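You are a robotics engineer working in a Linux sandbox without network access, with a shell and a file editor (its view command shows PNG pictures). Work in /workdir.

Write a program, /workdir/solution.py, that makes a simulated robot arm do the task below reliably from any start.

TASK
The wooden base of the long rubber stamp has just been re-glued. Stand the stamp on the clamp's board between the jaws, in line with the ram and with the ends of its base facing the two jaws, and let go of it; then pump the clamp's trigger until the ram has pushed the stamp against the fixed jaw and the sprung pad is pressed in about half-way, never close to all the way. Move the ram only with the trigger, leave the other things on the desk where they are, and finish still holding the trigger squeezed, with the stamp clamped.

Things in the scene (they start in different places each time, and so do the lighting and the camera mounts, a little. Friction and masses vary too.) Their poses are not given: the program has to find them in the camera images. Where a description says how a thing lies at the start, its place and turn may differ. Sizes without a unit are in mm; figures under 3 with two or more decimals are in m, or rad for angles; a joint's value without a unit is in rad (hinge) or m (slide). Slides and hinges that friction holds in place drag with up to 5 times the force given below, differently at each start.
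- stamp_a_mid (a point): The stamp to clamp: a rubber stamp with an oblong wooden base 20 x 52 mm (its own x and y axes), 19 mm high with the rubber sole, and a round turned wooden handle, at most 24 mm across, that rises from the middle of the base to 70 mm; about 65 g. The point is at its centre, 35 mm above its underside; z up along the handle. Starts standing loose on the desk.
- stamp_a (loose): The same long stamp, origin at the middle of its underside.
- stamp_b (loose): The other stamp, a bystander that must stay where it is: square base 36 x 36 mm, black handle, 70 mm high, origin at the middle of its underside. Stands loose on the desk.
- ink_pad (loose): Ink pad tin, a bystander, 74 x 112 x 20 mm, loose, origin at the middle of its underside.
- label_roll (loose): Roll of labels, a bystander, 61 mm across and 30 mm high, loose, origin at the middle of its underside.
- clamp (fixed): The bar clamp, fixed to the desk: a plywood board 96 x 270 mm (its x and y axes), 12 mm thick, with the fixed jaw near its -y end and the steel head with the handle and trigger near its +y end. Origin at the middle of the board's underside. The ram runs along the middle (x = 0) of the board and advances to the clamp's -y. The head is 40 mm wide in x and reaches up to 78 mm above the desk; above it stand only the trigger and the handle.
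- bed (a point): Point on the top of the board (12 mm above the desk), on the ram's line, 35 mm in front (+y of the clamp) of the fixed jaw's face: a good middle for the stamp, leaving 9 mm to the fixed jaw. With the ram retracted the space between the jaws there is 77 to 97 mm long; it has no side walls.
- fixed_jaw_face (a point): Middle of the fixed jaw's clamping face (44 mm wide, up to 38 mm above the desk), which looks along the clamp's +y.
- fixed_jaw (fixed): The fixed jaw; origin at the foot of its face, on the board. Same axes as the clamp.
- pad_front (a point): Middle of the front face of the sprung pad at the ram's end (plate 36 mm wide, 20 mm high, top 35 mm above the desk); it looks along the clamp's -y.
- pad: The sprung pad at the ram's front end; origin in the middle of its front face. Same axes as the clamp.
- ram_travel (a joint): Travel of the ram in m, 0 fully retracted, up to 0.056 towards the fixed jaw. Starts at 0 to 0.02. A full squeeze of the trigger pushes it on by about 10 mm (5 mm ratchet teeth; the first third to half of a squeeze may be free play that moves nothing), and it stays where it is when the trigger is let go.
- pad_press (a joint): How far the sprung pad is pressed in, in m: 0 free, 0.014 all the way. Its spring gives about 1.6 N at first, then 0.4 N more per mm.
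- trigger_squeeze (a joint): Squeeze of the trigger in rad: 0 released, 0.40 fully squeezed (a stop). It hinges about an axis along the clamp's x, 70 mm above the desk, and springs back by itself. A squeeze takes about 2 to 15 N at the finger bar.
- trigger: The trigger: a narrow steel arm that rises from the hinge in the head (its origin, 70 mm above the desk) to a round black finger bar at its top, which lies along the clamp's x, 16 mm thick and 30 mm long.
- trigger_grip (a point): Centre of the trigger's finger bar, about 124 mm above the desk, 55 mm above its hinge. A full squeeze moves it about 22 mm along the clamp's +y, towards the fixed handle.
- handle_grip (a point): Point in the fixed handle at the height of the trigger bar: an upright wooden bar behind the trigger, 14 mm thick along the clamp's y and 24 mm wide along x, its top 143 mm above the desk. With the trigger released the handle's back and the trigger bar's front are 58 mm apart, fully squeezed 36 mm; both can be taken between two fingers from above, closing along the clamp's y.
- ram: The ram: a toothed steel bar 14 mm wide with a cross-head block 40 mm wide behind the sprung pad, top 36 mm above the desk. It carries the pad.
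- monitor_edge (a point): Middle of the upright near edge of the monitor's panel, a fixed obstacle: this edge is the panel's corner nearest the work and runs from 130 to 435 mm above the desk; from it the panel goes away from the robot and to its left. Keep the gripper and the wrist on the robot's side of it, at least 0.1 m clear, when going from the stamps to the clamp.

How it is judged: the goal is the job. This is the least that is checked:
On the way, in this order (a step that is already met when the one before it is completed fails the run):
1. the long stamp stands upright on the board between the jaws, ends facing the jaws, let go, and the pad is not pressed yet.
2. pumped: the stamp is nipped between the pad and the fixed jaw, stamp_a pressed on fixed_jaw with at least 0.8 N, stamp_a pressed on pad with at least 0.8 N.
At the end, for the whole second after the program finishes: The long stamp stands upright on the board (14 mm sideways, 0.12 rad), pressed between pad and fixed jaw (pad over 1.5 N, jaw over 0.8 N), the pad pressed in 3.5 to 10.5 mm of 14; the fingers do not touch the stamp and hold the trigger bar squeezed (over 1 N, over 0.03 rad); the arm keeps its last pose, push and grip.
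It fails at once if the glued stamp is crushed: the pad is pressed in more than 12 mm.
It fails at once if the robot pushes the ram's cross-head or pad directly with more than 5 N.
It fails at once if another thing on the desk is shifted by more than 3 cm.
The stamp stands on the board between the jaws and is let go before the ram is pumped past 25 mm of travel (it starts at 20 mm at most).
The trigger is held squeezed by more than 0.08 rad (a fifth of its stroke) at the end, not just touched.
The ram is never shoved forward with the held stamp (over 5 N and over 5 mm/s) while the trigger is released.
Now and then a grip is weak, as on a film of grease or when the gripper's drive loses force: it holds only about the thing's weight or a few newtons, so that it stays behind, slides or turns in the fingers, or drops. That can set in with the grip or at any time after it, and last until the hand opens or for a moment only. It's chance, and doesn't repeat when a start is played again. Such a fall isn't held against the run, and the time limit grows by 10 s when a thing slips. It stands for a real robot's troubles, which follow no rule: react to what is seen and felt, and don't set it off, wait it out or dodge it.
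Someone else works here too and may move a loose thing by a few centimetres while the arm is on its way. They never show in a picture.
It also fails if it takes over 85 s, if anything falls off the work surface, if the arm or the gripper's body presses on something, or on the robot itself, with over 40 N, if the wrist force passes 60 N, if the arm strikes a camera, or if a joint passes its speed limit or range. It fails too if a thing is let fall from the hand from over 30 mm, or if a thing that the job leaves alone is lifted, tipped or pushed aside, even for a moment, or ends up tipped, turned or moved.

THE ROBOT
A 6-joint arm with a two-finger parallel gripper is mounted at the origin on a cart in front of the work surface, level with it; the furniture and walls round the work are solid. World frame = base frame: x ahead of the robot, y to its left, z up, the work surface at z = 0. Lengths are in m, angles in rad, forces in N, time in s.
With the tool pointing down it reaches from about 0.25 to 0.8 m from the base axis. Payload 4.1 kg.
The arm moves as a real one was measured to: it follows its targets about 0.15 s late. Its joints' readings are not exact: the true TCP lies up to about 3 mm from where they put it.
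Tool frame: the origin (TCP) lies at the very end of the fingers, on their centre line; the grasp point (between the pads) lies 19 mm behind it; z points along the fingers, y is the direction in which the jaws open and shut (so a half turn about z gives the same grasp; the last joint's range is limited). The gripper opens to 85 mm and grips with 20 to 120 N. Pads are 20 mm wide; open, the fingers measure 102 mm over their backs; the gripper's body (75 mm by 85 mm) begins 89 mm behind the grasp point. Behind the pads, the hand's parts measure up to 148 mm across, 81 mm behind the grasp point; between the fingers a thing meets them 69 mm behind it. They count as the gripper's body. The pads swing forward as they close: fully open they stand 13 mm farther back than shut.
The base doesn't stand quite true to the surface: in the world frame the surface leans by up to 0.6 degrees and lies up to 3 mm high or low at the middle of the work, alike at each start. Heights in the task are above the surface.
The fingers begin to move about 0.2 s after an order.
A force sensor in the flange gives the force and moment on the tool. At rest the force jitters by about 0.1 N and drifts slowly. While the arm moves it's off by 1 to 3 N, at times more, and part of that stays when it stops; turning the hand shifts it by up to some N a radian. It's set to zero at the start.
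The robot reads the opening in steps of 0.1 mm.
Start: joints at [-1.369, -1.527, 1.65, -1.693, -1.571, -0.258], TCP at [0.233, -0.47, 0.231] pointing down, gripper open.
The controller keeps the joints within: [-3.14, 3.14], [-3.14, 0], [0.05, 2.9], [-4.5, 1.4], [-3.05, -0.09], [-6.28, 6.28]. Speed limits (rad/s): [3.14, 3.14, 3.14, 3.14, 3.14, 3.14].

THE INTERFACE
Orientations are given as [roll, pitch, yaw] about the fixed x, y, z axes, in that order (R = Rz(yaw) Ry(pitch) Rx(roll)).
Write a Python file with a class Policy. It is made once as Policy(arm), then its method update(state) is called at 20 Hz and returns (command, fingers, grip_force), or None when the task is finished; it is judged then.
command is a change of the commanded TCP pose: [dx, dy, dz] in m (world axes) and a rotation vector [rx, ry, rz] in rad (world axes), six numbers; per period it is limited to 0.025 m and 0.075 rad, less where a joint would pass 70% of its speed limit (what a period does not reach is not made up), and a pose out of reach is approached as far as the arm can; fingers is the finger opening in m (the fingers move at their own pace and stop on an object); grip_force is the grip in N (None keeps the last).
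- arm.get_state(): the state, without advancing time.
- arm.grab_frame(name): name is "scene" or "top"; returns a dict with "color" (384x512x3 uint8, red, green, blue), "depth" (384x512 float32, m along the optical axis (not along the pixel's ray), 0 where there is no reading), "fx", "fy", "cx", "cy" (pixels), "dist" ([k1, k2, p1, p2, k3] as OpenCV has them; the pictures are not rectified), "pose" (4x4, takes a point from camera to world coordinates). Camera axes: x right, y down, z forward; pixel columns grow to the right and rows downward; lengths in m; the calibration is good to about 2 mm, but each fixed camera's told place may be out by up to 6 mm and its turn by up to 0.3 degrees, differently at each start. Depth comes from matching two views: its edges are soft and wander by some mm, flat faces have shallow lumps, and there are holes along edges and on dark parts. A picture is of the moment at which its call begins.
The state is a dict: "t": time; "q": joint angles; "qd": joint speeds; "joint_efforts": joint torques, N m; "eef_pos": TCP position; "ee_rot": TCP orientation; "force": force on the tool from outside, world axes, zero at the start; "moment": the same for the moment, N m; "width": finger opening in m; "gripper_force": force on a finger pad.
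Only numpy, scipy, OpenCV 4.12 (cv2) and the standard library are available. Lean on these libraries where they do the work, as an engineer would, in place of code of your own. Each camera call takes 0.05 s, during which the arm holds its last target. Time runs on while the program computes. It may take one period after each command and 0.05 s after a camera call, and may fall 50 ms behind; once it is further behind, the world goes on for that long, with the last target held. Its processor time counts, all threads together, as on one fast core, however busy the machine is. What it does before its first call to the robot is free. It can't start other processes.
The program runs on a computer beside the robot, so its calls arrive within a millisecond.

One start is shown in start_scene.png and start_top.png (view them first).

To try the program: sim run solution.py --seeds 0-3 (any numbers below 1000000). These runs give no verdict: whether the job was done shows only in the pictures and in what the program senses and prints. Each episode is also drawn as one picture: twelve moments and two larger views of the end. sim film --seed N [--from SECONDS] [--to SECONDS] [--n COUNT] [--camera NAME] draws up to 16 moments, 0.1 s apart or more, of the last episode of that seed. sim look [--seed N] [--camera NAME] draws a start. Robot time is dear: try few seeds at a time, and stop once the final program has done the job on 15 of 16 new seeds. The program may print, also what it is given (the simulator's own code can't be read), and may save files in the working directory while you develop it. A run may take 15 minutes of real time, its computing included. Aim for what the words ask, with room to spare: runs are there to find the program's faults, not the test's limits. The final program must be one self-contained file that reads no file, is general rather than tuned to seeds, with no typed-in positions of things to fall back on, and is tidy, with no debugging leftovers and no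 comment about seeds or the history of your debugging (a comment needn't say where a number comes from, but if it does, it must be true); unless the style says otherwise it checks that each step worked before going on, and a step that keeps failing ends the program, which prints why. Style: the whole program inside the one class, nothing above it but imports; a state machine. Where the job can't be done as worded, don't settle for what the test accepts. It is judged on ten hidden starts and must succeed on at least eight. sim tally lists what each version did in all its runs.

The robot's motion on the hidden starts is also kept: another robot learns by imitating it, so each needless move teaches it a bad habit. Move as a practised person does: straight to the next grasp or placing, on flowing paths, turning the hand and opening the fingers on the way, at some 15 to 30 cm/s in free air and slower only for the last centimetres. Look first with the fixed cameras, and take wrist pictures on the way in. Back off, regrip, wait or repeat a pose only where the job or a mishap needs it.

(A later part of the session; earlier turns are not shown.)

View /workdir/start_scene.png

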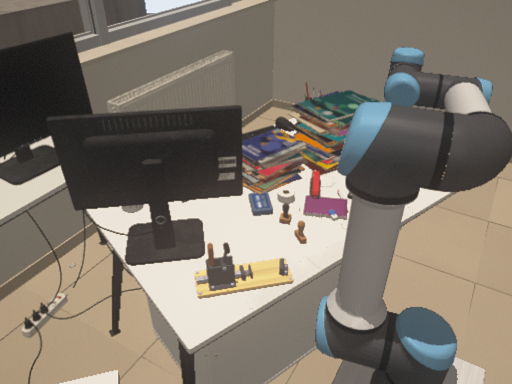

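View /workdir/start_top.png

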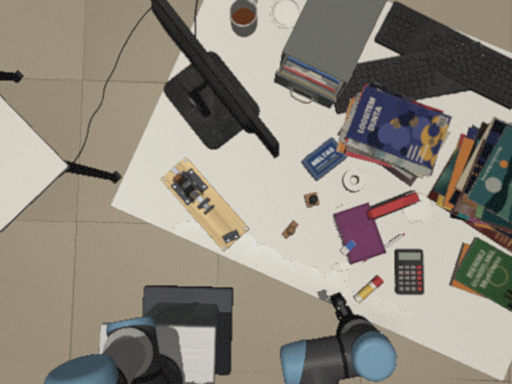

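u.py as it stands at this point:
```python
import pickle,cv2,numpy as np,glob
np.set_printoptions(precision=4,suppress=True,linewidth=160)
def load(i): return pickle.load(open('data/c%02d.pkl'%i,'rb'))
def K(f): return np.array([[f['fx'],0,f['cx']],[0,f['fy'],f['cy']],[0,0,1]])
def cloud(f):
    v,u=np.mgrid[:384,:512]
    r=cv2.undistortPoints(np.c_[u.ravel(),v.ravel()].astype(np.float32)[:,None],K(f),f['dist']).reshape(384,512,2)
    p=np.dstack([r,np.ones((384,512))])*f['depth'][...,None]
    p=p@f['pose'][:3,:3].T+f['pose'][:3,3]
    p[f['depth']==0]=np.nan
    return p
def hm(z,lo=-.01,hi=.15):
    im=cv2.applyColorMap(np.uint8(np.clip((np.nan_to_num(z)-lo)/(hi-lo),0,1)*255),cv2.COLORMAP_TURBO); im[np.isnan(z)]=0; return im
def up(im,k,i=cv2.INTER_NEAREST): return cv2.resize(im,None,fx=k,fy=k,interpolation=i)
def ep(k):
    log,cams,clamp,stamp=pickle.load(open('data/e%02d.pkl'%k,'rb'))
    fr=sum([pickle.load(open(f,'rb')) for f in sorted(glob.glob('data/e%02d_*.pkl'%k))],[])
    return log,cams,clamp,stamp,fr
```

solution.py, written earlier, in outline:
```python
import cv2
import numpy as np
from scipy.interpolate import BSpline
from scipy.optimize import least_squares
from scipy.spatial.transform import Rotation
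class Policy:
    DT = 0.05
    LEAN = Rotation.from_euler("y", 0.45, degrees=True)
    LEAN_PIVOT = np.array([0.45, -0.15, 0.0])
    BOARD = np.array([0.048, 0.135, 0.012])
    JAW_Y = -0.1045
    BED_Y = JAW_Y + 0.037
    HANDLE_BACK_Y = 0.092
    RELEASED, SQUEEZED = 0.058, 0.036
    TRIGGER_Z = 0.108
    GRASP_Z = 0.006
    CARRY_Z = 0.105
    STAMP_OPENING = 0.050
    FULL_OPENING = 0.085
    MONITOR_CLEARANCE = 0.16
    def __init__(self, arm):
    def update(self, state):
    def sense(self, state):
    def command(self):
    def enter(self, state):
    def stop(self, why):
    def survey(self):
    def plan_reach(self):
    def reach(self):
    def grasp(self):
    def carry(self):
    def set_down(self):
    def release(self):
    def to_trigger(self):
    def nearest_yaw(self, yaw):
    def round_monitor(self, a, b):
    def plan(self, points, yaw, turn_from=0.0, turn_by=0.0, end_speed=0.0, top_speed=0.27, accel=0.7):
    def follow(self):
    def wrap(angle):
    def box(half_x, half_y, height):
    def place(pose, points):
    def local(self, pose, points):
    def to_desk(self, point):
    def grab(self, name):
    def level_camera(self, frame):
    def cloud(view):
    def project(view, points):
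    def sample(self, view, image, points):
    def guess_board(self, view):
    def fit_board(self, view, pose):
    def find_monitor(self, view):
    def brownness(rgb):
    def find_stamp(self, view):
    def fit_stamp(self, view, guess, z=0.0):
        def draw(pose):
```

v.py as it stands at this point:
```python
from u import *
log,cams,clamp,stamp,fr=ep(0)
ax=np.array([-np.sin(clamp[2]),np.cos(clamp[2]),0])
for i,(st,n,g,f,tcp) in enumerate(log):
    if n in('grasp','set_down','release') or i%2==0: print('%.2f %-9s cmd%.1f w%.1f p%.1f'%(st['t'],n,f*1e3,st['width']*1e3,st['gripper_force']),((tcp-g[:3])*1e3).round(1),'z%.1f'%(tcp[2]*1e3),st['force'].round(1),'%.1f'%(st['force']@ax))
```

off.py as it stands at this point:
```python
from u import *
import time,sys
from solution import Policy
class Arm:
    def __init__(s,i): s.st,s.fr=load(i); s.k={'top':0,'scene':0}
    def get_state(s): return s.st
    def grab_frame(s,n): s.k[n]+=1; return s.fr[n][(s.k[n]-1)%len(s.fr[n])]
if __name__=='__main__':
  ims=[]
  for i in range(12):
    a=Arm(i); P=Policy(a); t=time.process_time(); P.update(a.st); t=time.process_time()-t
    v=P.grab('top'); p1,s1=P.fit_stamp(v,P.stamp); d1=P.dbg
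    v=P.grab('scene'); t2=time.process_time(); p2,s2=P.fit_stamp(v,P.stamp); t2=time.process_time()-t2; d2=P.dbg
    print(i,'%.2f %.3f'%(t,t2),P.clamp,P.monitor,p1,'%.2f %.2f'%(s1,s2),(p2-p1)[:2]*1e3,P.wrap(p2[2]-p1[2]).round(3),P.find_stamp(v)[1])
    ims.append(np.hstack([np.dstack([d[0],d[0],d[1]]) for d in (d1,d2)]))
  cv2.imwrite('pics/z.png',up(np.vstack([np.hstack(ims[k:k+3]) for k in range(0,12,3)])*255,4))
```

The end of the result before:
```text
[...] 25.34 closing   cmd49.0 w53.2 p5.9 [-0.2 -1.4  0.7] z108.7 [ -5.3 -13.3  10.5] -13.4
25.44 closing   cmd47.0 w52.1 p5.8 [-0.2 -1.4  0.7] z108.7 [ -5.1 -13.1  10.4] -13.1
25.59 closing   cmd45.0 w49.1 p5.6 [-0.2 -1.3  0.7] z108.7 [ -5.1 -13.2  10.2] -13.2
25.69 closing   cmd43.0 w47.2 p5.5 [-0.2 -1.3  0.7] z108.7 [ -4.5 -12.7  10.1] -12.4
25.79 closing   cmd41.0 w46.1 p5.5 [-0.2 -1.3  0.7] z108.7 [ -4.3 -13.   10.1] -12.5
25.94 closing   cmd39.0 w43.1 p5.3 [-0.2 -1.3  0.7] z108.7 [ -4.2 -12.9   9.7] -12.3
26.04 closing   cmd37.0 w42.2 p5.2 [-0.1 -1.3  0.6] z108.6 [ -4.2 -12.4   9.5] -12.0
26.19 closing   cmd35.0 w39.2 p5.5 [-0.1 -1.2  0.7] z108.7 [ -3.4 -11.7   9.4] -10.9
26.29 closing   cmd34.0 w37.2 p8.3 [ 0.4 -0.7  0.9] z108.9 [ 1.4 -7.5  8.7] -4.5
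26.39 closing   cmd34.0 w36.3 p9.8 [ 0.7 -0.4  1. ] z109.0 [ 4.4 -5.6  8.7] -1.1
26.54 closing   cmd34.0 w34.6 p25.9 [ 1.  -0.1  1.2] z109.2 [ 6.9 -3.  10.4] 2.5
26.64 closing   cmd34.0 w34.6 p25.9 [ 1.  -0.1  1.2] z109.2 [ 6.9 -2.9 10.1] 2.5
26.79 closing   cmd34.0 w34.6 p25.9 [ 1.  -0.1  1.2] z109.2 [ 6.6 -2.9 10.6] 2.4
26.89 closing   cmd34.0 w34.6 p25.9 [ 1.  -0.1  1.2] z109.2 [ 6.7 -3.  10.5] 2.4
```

```bash
cd /workdir; cat > v.py <<'E'
from u import *
from solution import Policy
P=Policy(None)
log,cams,clamp,stamp,fr=ep(0)
ims=[];ims2=[];tops=[]
y,x=np.meshgrid(np.arange(-.14,.04,.0004),np.arange(.04,-.05,-.0004))
for n,sn,st,f in fr:
    v=dict(cams[n],rgb=f['color'],depth=f['depth'])
    if n=='scene' and sn in('shift','opening','closing') and (st['width']<.036 or st['width']>.084 and sn=='opening' or st['t']>23.9):
        im=cv2.remap(f['color'],P.project(v,P.place(clamp,np.dstack([x,y,x*0+.035]))),None,cv2.INTER_CUBIC)[::-1,:,::-1].copy()
        cv2.putText(im,'%.1f w%.1f'%(st['t'],st['width']*1e3),(5,20),0,.6,(0,0,255),2); ims.append(im)
    if sn in('reach','carry'):
        c=P.project(v,P.to_desk(st['eef_pos']) if sn=='carry' else np.r_[stamp[:2],.03])
        if n=='scene': im=up(cv2.getRectSubPix(f['color'],(70,70),tuple(map(float,c))),4,cv2.INTER_CUBIC)[...,::-1].copy()
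        else: im=cv2.resize(f['color'][104:,170:450,::-1],(280,280)).copy()
        cv2.putText(im,'%.1f'%(st['t']),(5,20),0,.6,(0,0,255),2); ims2.append(im)
def grid(ims,k):
    ims=ims+[ims[0]*0]*(-len(ims)%k); return np.vstack([np.hstack(ims[i:i+k]) for i in range(0,len(ims),k)])
cv2.imwrite('pics/z.png',grid(ims,4)); cv2.imwrite('pics/h.png',grid(ims2,6))
E
python3 v.py
```

View /workdir/pics/z.png

View /workdir/pics/h.png

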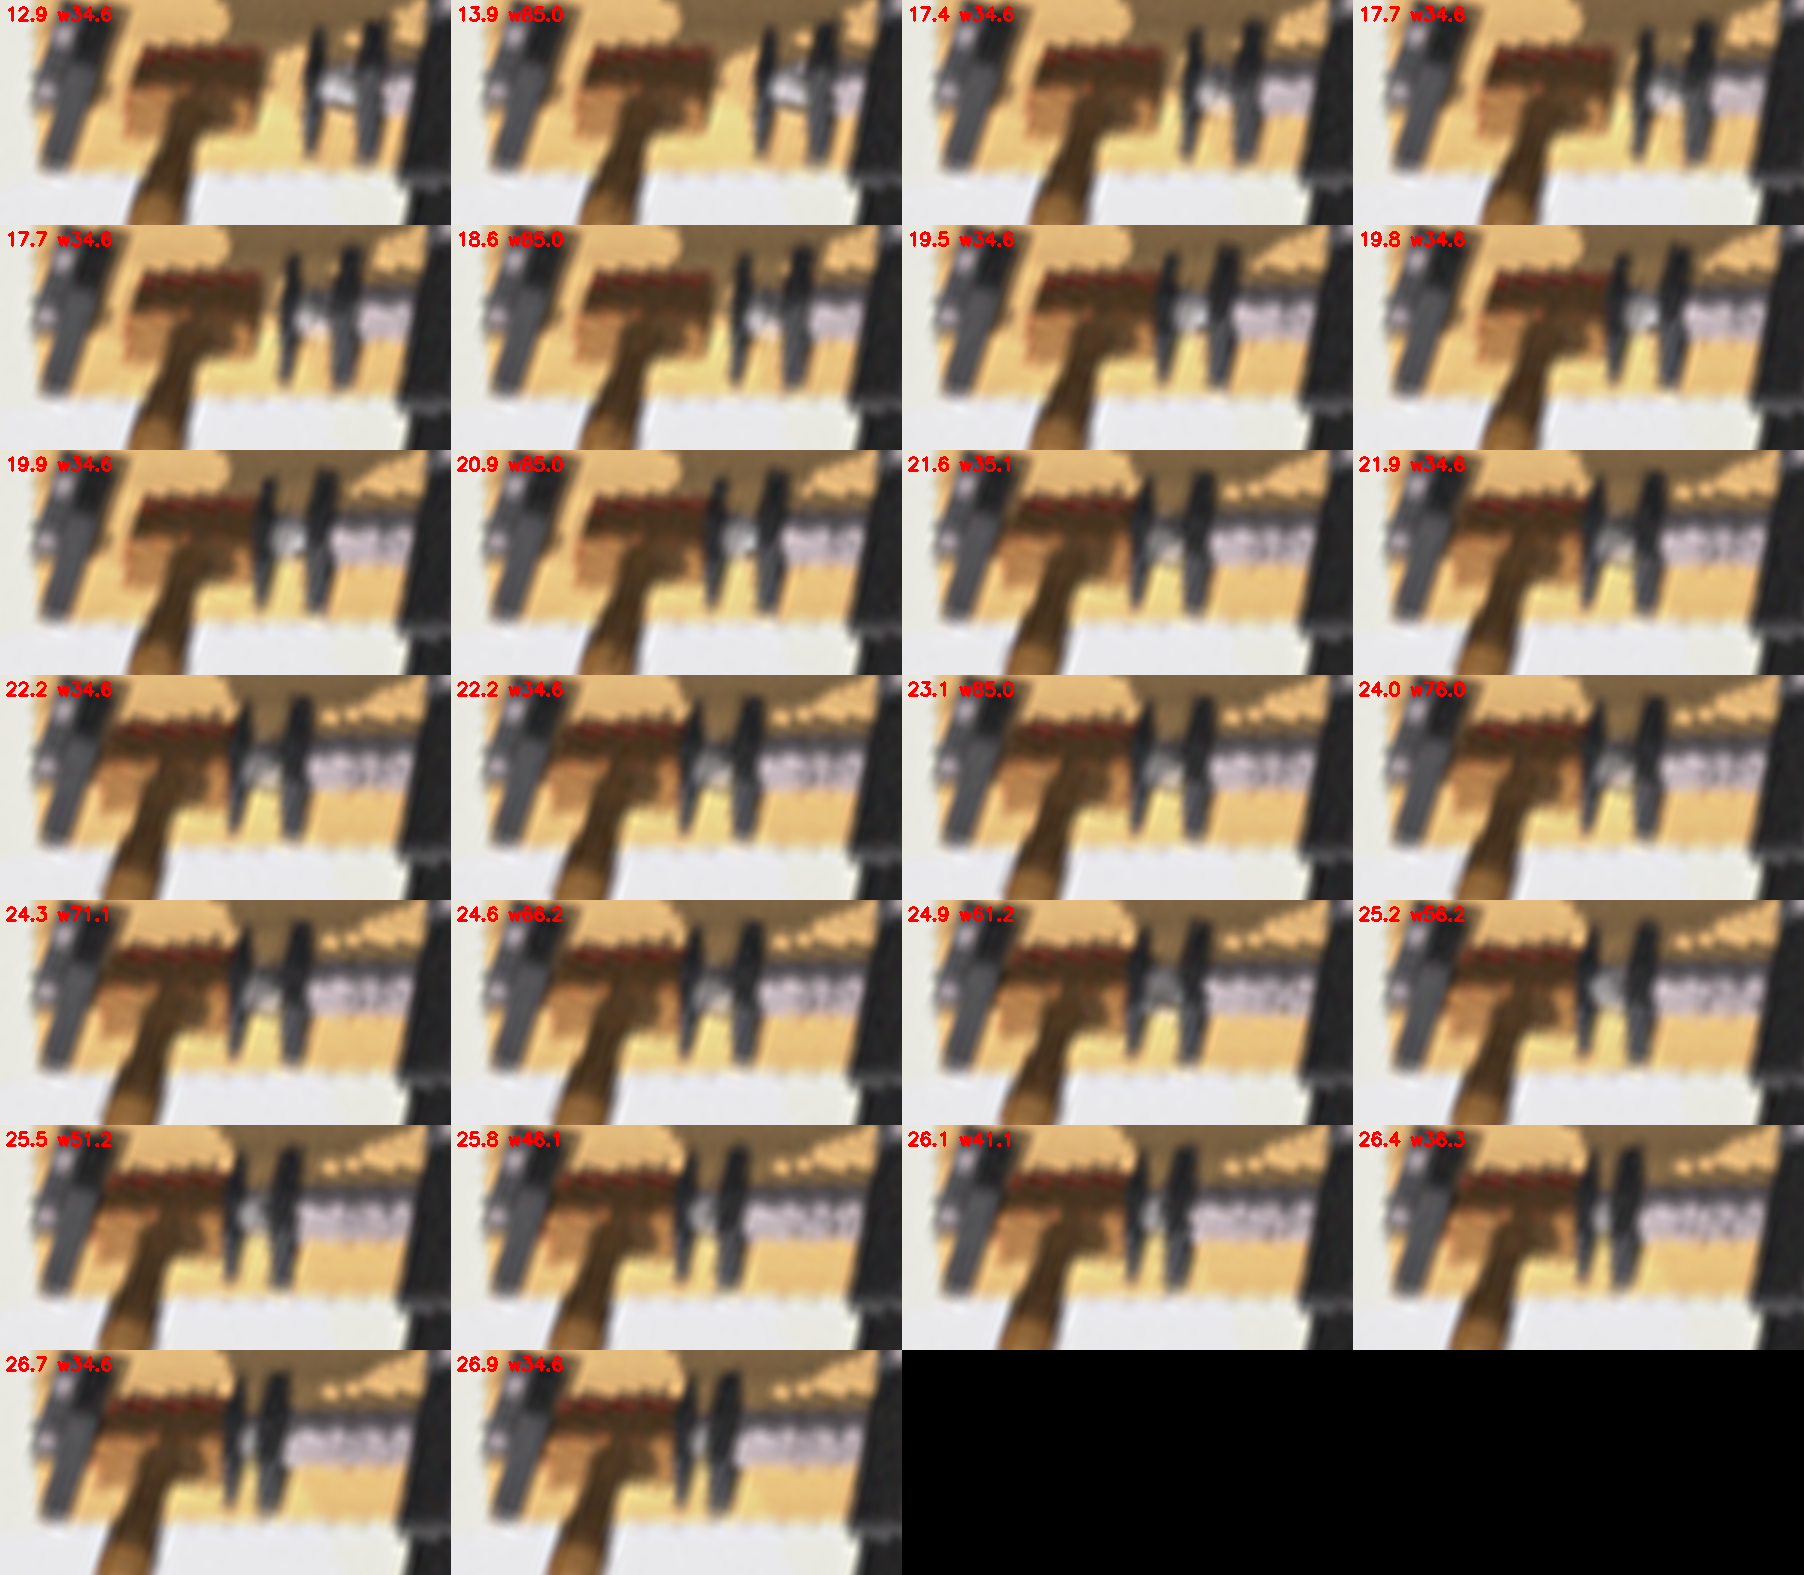

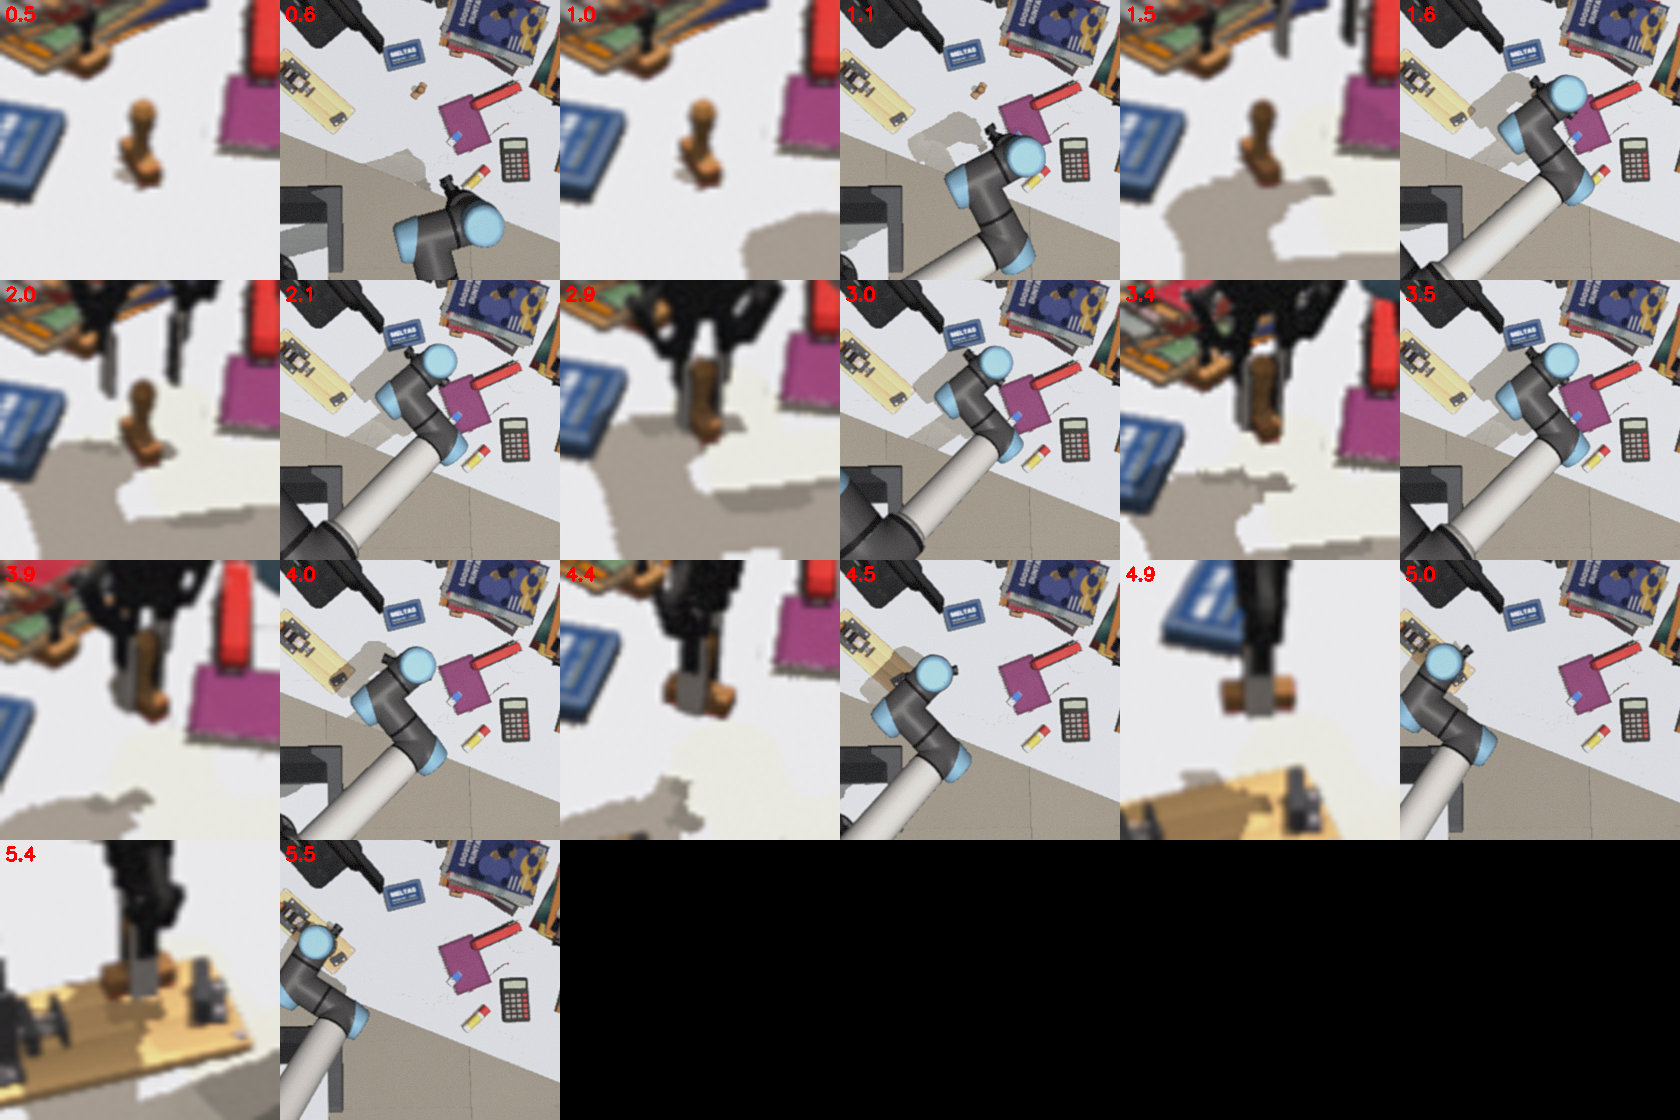

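```bash
cd /workdir; cat > v.py <<'E'
from off import *
from scipy.ndimage import gaussian_filter1d
def cap(P,v,H=.305):
    c=P.tcp+P.turn.apply([0,0,-H])
    ang=np.linspace(0,2*np.pi,48,endpoint=False); d=np.c_[np.cos(ang),np.sin(ang),0*ang]; r=np.linspace(.022,.055,34)
    blue=v['rgb'][...,2]-v['rgb'][...,0]; c0=c.copy()
    for it in range(2):
        G=c+r[:,None]*d[:,None]; px=P.project(v,G); ok=(px[:,-1,1]<382)
        pr=P.sample(v,blue,G); dr=np.maximum(-np.diff(pr),0)**2+1e-9; rr=dr@(r[1:]+r[:-1])/2/dr.sum(1)
        A=np.c_[d[:,:2],ang*0+1][ok]; k=np.linalg.lstsq(A,rr[ok],rcond=None)[0]; c[:2]+=k[:2]
    z=np.nanmedian(P.sample(v,P.cloud(v)[...,2].copy(),c+.01*d[:,None]))-P.tcp[2]
    return (c-c0)[:2]*1e3,k[2]*1e3,z*1e3,np.std(A@k-rr[ok])*1e3,ok.sum()
R=[]
for i in range(12):
    a=Arm(i); P=Policy(a); P.sense(a.st); v=P.grab('top'); s=P.grab('scene')
    c=P.fit_board(v,P.guess_board(v)); c2=P.fit_board(s,c)
    rgb=v['rgb']; m=(rgb[...,0]-rgb[...,1]>.15)&(rgb[...,2]-rgb[...,1]>.1); m=cv2.morphologyEx(m.astype(np.uint8),cv2.MORPH_OPEN,np.ones((3,3)))
    n,l,ss,_=cv2.connectedComponentsWithStats(m); m=l==1+ss[1:,4].argmax()
    ray=v['rays'][m]@v['pose'][:3,:3].T; nb=(v['pose'][:3,3]+ray*((.015-v['pose'][2,3])/ray[:,2:])).mean(0)[:2]*1e3
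    o=cap(P,v); print(i,o,nb,nb-o[0]); R.append(np.r_[o[0],nb,nb-o[0],nb+.4*(c2-c)[:2]*1e3])
print(np.mean(R,0),np.std(R,0))
log,cams,clamp,stamp,fr=ep(0)
for n,sn,st,f in fr:
    v=dict(cams[n],rgb=f['color']/cams[n]['white'],depth=f['depth']); P.sense(st)
    if n=='top': print(round(st['t'],2),sn,cap(P,v))
E
python3 v.py
```

```text
0 (array([-8.7114, -8.3254]), np.float64(40.15275628056841), np.float64(363.63446423736235), np.float64(1.3799932336657108), np.int64(37)) [ 424.3264 -551.1199] [ 433.0378 -542.7945]
1 (array([-11.2365,  -9.7869]), np.float64(39.939832603877235), np.float64(365.7358016952153), np.float64(1.18206384359723), np.int64(48)) [ 422.2773 -552.8326] [ 433.5138 -543.0457]
2 (array([-12.8872,  -9.973 ]), np.float64(39.94771201903703), np.float64(365.95278105608554), np.float64(1.5218977625784784), np.int64(48)) [ 420.8536 -551.4669] [ 433.7407 -541.4939]
3 (array([-14.1125,  -8.4191]), np.float64(39.8789015010819), np.float64(364.0271775035238), np.float64(1.9641496738836803), np.int64(48)) [ 419.3943 -550.8496] [ 433.5068 -542.4305]
4 (array([-13.9322,  -6.6741]), np.float64(38.63417019565831), np.float64(363.2983896340176), np.float64(1.3180052809544642), np.int64(36)) [ 419.385  -549.3438] [ 433.3172 -542.6697]
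5 (array([-11.5542,  -8.2287]), np.float64(38.531439921487234), np.float64(362.6382911286592), np.float64(0.8432116600667792), np.int64(48)) [ 420.8986 -550.5357] [ 432.4528 -542.3069]
6 (array([-15.6713,  -8.4479]), np.float64(39.14169382018682), np.float64(365.1299838892776), np.float64(1.1047386657946783), np.int64(48)) [ 417.8941 -549.9759] [ 433.5654 -541.5281]
7 (array([-15.6309, -11.555 ]), np.float64(40.31406168602241), np.float64(366.59411360283656), np.float64(3.257655534237352), np.int64(48)) [ 415.4377 -552.8949] [ 431.0686 -541.3399]
8 (array([-13.3226,  -9.9688]), np.float64(39.025440864779895), np.float64(362.663294430089), np.float64(0.7561778713264832), np.int64(48)) [ 418.0811 -551.3025] [ 431.4037 -541.3337]
9 (array([-12.559, -12.613]), np.float64(39.164953733934674), np.float64(362.901536615036), np.float64(1.325497923809119), np.int64(48)) [ 420.8439 -554.7873] [ 433.4029 -542.1743]
10 (array([-4.7773, -5.0865]), np.float64(39.26873600226541), np.float64(363.47486890835785), np.float64(1.0707884274858144), np.int64(48)) [ 426.9368 -548.1711] [ 431.7141 -543.0846]
11 (array([-11.9357,  -8.7043]), np.float64(39.60672283733361), np.float64(363.36759173384115), np.float64(1.4197566578347458), np.int64(35)) [ 419.6131 -551.4376] [ 431.5488 -542.7333]
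[ -12.1942   -8.9819  420.4952 -551.2265  432.6894 -542.2446  421.3173 -551.1886] [2.9015 1.9276 2.9034 1.664  0.9501 0.6349 1.9285 1.7834]
0.59 reach (array([-8.5714, -6.7418]), np.float64(38.26739917499555), np.float64(363.2444728958791), np.float64(0.5769037116902673), np.int64(48))
1.09 reach (array([-2.3104, -6.3945]), np.float64(38.96492742942598), np.float64(362.7789323961975), np.float64(2.124451778080343), np.int64(48))
1.59 reach (array([ 0.9236, -6.641 ]), np.float64(38.27966071545499), np.float64(360.71661839134555), np.float64(1.1110672564898596), np.int64(48))
2.09 reach (array([ 2.0236, -5.9784]), np.float64(37.77136727346706), np.float64(363.8736261628157), np.float64(0.7131502114023863), np.int64(48))
2.99 carry (array([ 2.0386, -5.1723]), np.float64(37.74735861524703), np.float64(362.69695382029533), np.float64(0.6753853517604487), np.int64(48))
3.49 carry (array([ 2.0423, -5.9211]), np.float64(37.89804128772841), np.float64(363.7002757132472), np.float64(0.674244356452174), np.int64(48))
3.99 carry (array([ 1.1661, -3.4409]), np.float64(37.69969974423053), np.float64(363.05359754790896), np.float64(0.34788557453268804), np.int64(48))
4.49 carry (array([1.2005, 0.5222]), np.float64(38.173558244206184), np.float64(361.92828621196384), np.float64(1.0139273215979585), np.int64(48))
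4.99 carry (array([0.3106, 1.4791]), np.float64(40.382938593230804), np.float64(362.32434697917745), np.float64(2.787542271766972), np.int64(48))
5.49 carry (array([2.4602, 2.1134]), np.float64(40.068158963334994), np.float64(363.219993925869), np.float64(1.5705659140228803), np.int64(48))
6.79 to_trigger (array([2.5823, 2.0105]), np.float64(40.167018271481155), np.float64(362.90675927241614), np.float64(1.5929742767943071), np.int64(48))
7.29 to_trigger (array([2.6349, 1.7937]), np.float64(40.176784904949955), np.float64(362.6028034277133), np.float64(1.6132316886468137), np.int64(48))
7.79 to_trigger (array([4.974 , 2.1848]), np.float64(41.42980742078153), np.float64(363.7140169226046), np.float64(3.0734062203775414), np.int64(48))
8.29 to_trigger (array([6.4915, 4.8975]), np.float64(39.11926170763878), np.float64(362.4123315379699), np.float64(2.0951512305435855), np.int64(48))
8.79 to_trigger (array([7.1078, 5.6017]), np.float64(39.18644999566196), np.float64(361.9643545361526), np.float64(2.4597349165299796), np.int64(48))
12.99 shift (array([6.9984, 6.0303]), np.float64(39.151042536430474), np.float64(362.5325720308791), np.float64(2.4206856268330346), np.int64(48))
17.79 closing (array([7.0794, 5.9429]), np.float64(39.09578674423948), np.float64(362.08197626732255), np.float64(2.424131577754689), np.int64(48))
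19.99 closing (array([6.9999, 6.0563]), np.float64(39.102193547024434), np.float64(361.12656919642706), np.float64(2.3814591030167667), np.int64(48))
22.29 closing (array([7.0317, 5.8746]), np.float64(39.1478510982588), np.float64(362.0277396498256), np.float64(2.366866737072805), np.int64(48))
26.99 closing (array([7.1295, 6.055 ]), np.float64(39.11059676902792), np.float64(362.7199253970199), np.float64(2.39367937300797), np.int64(48))
```

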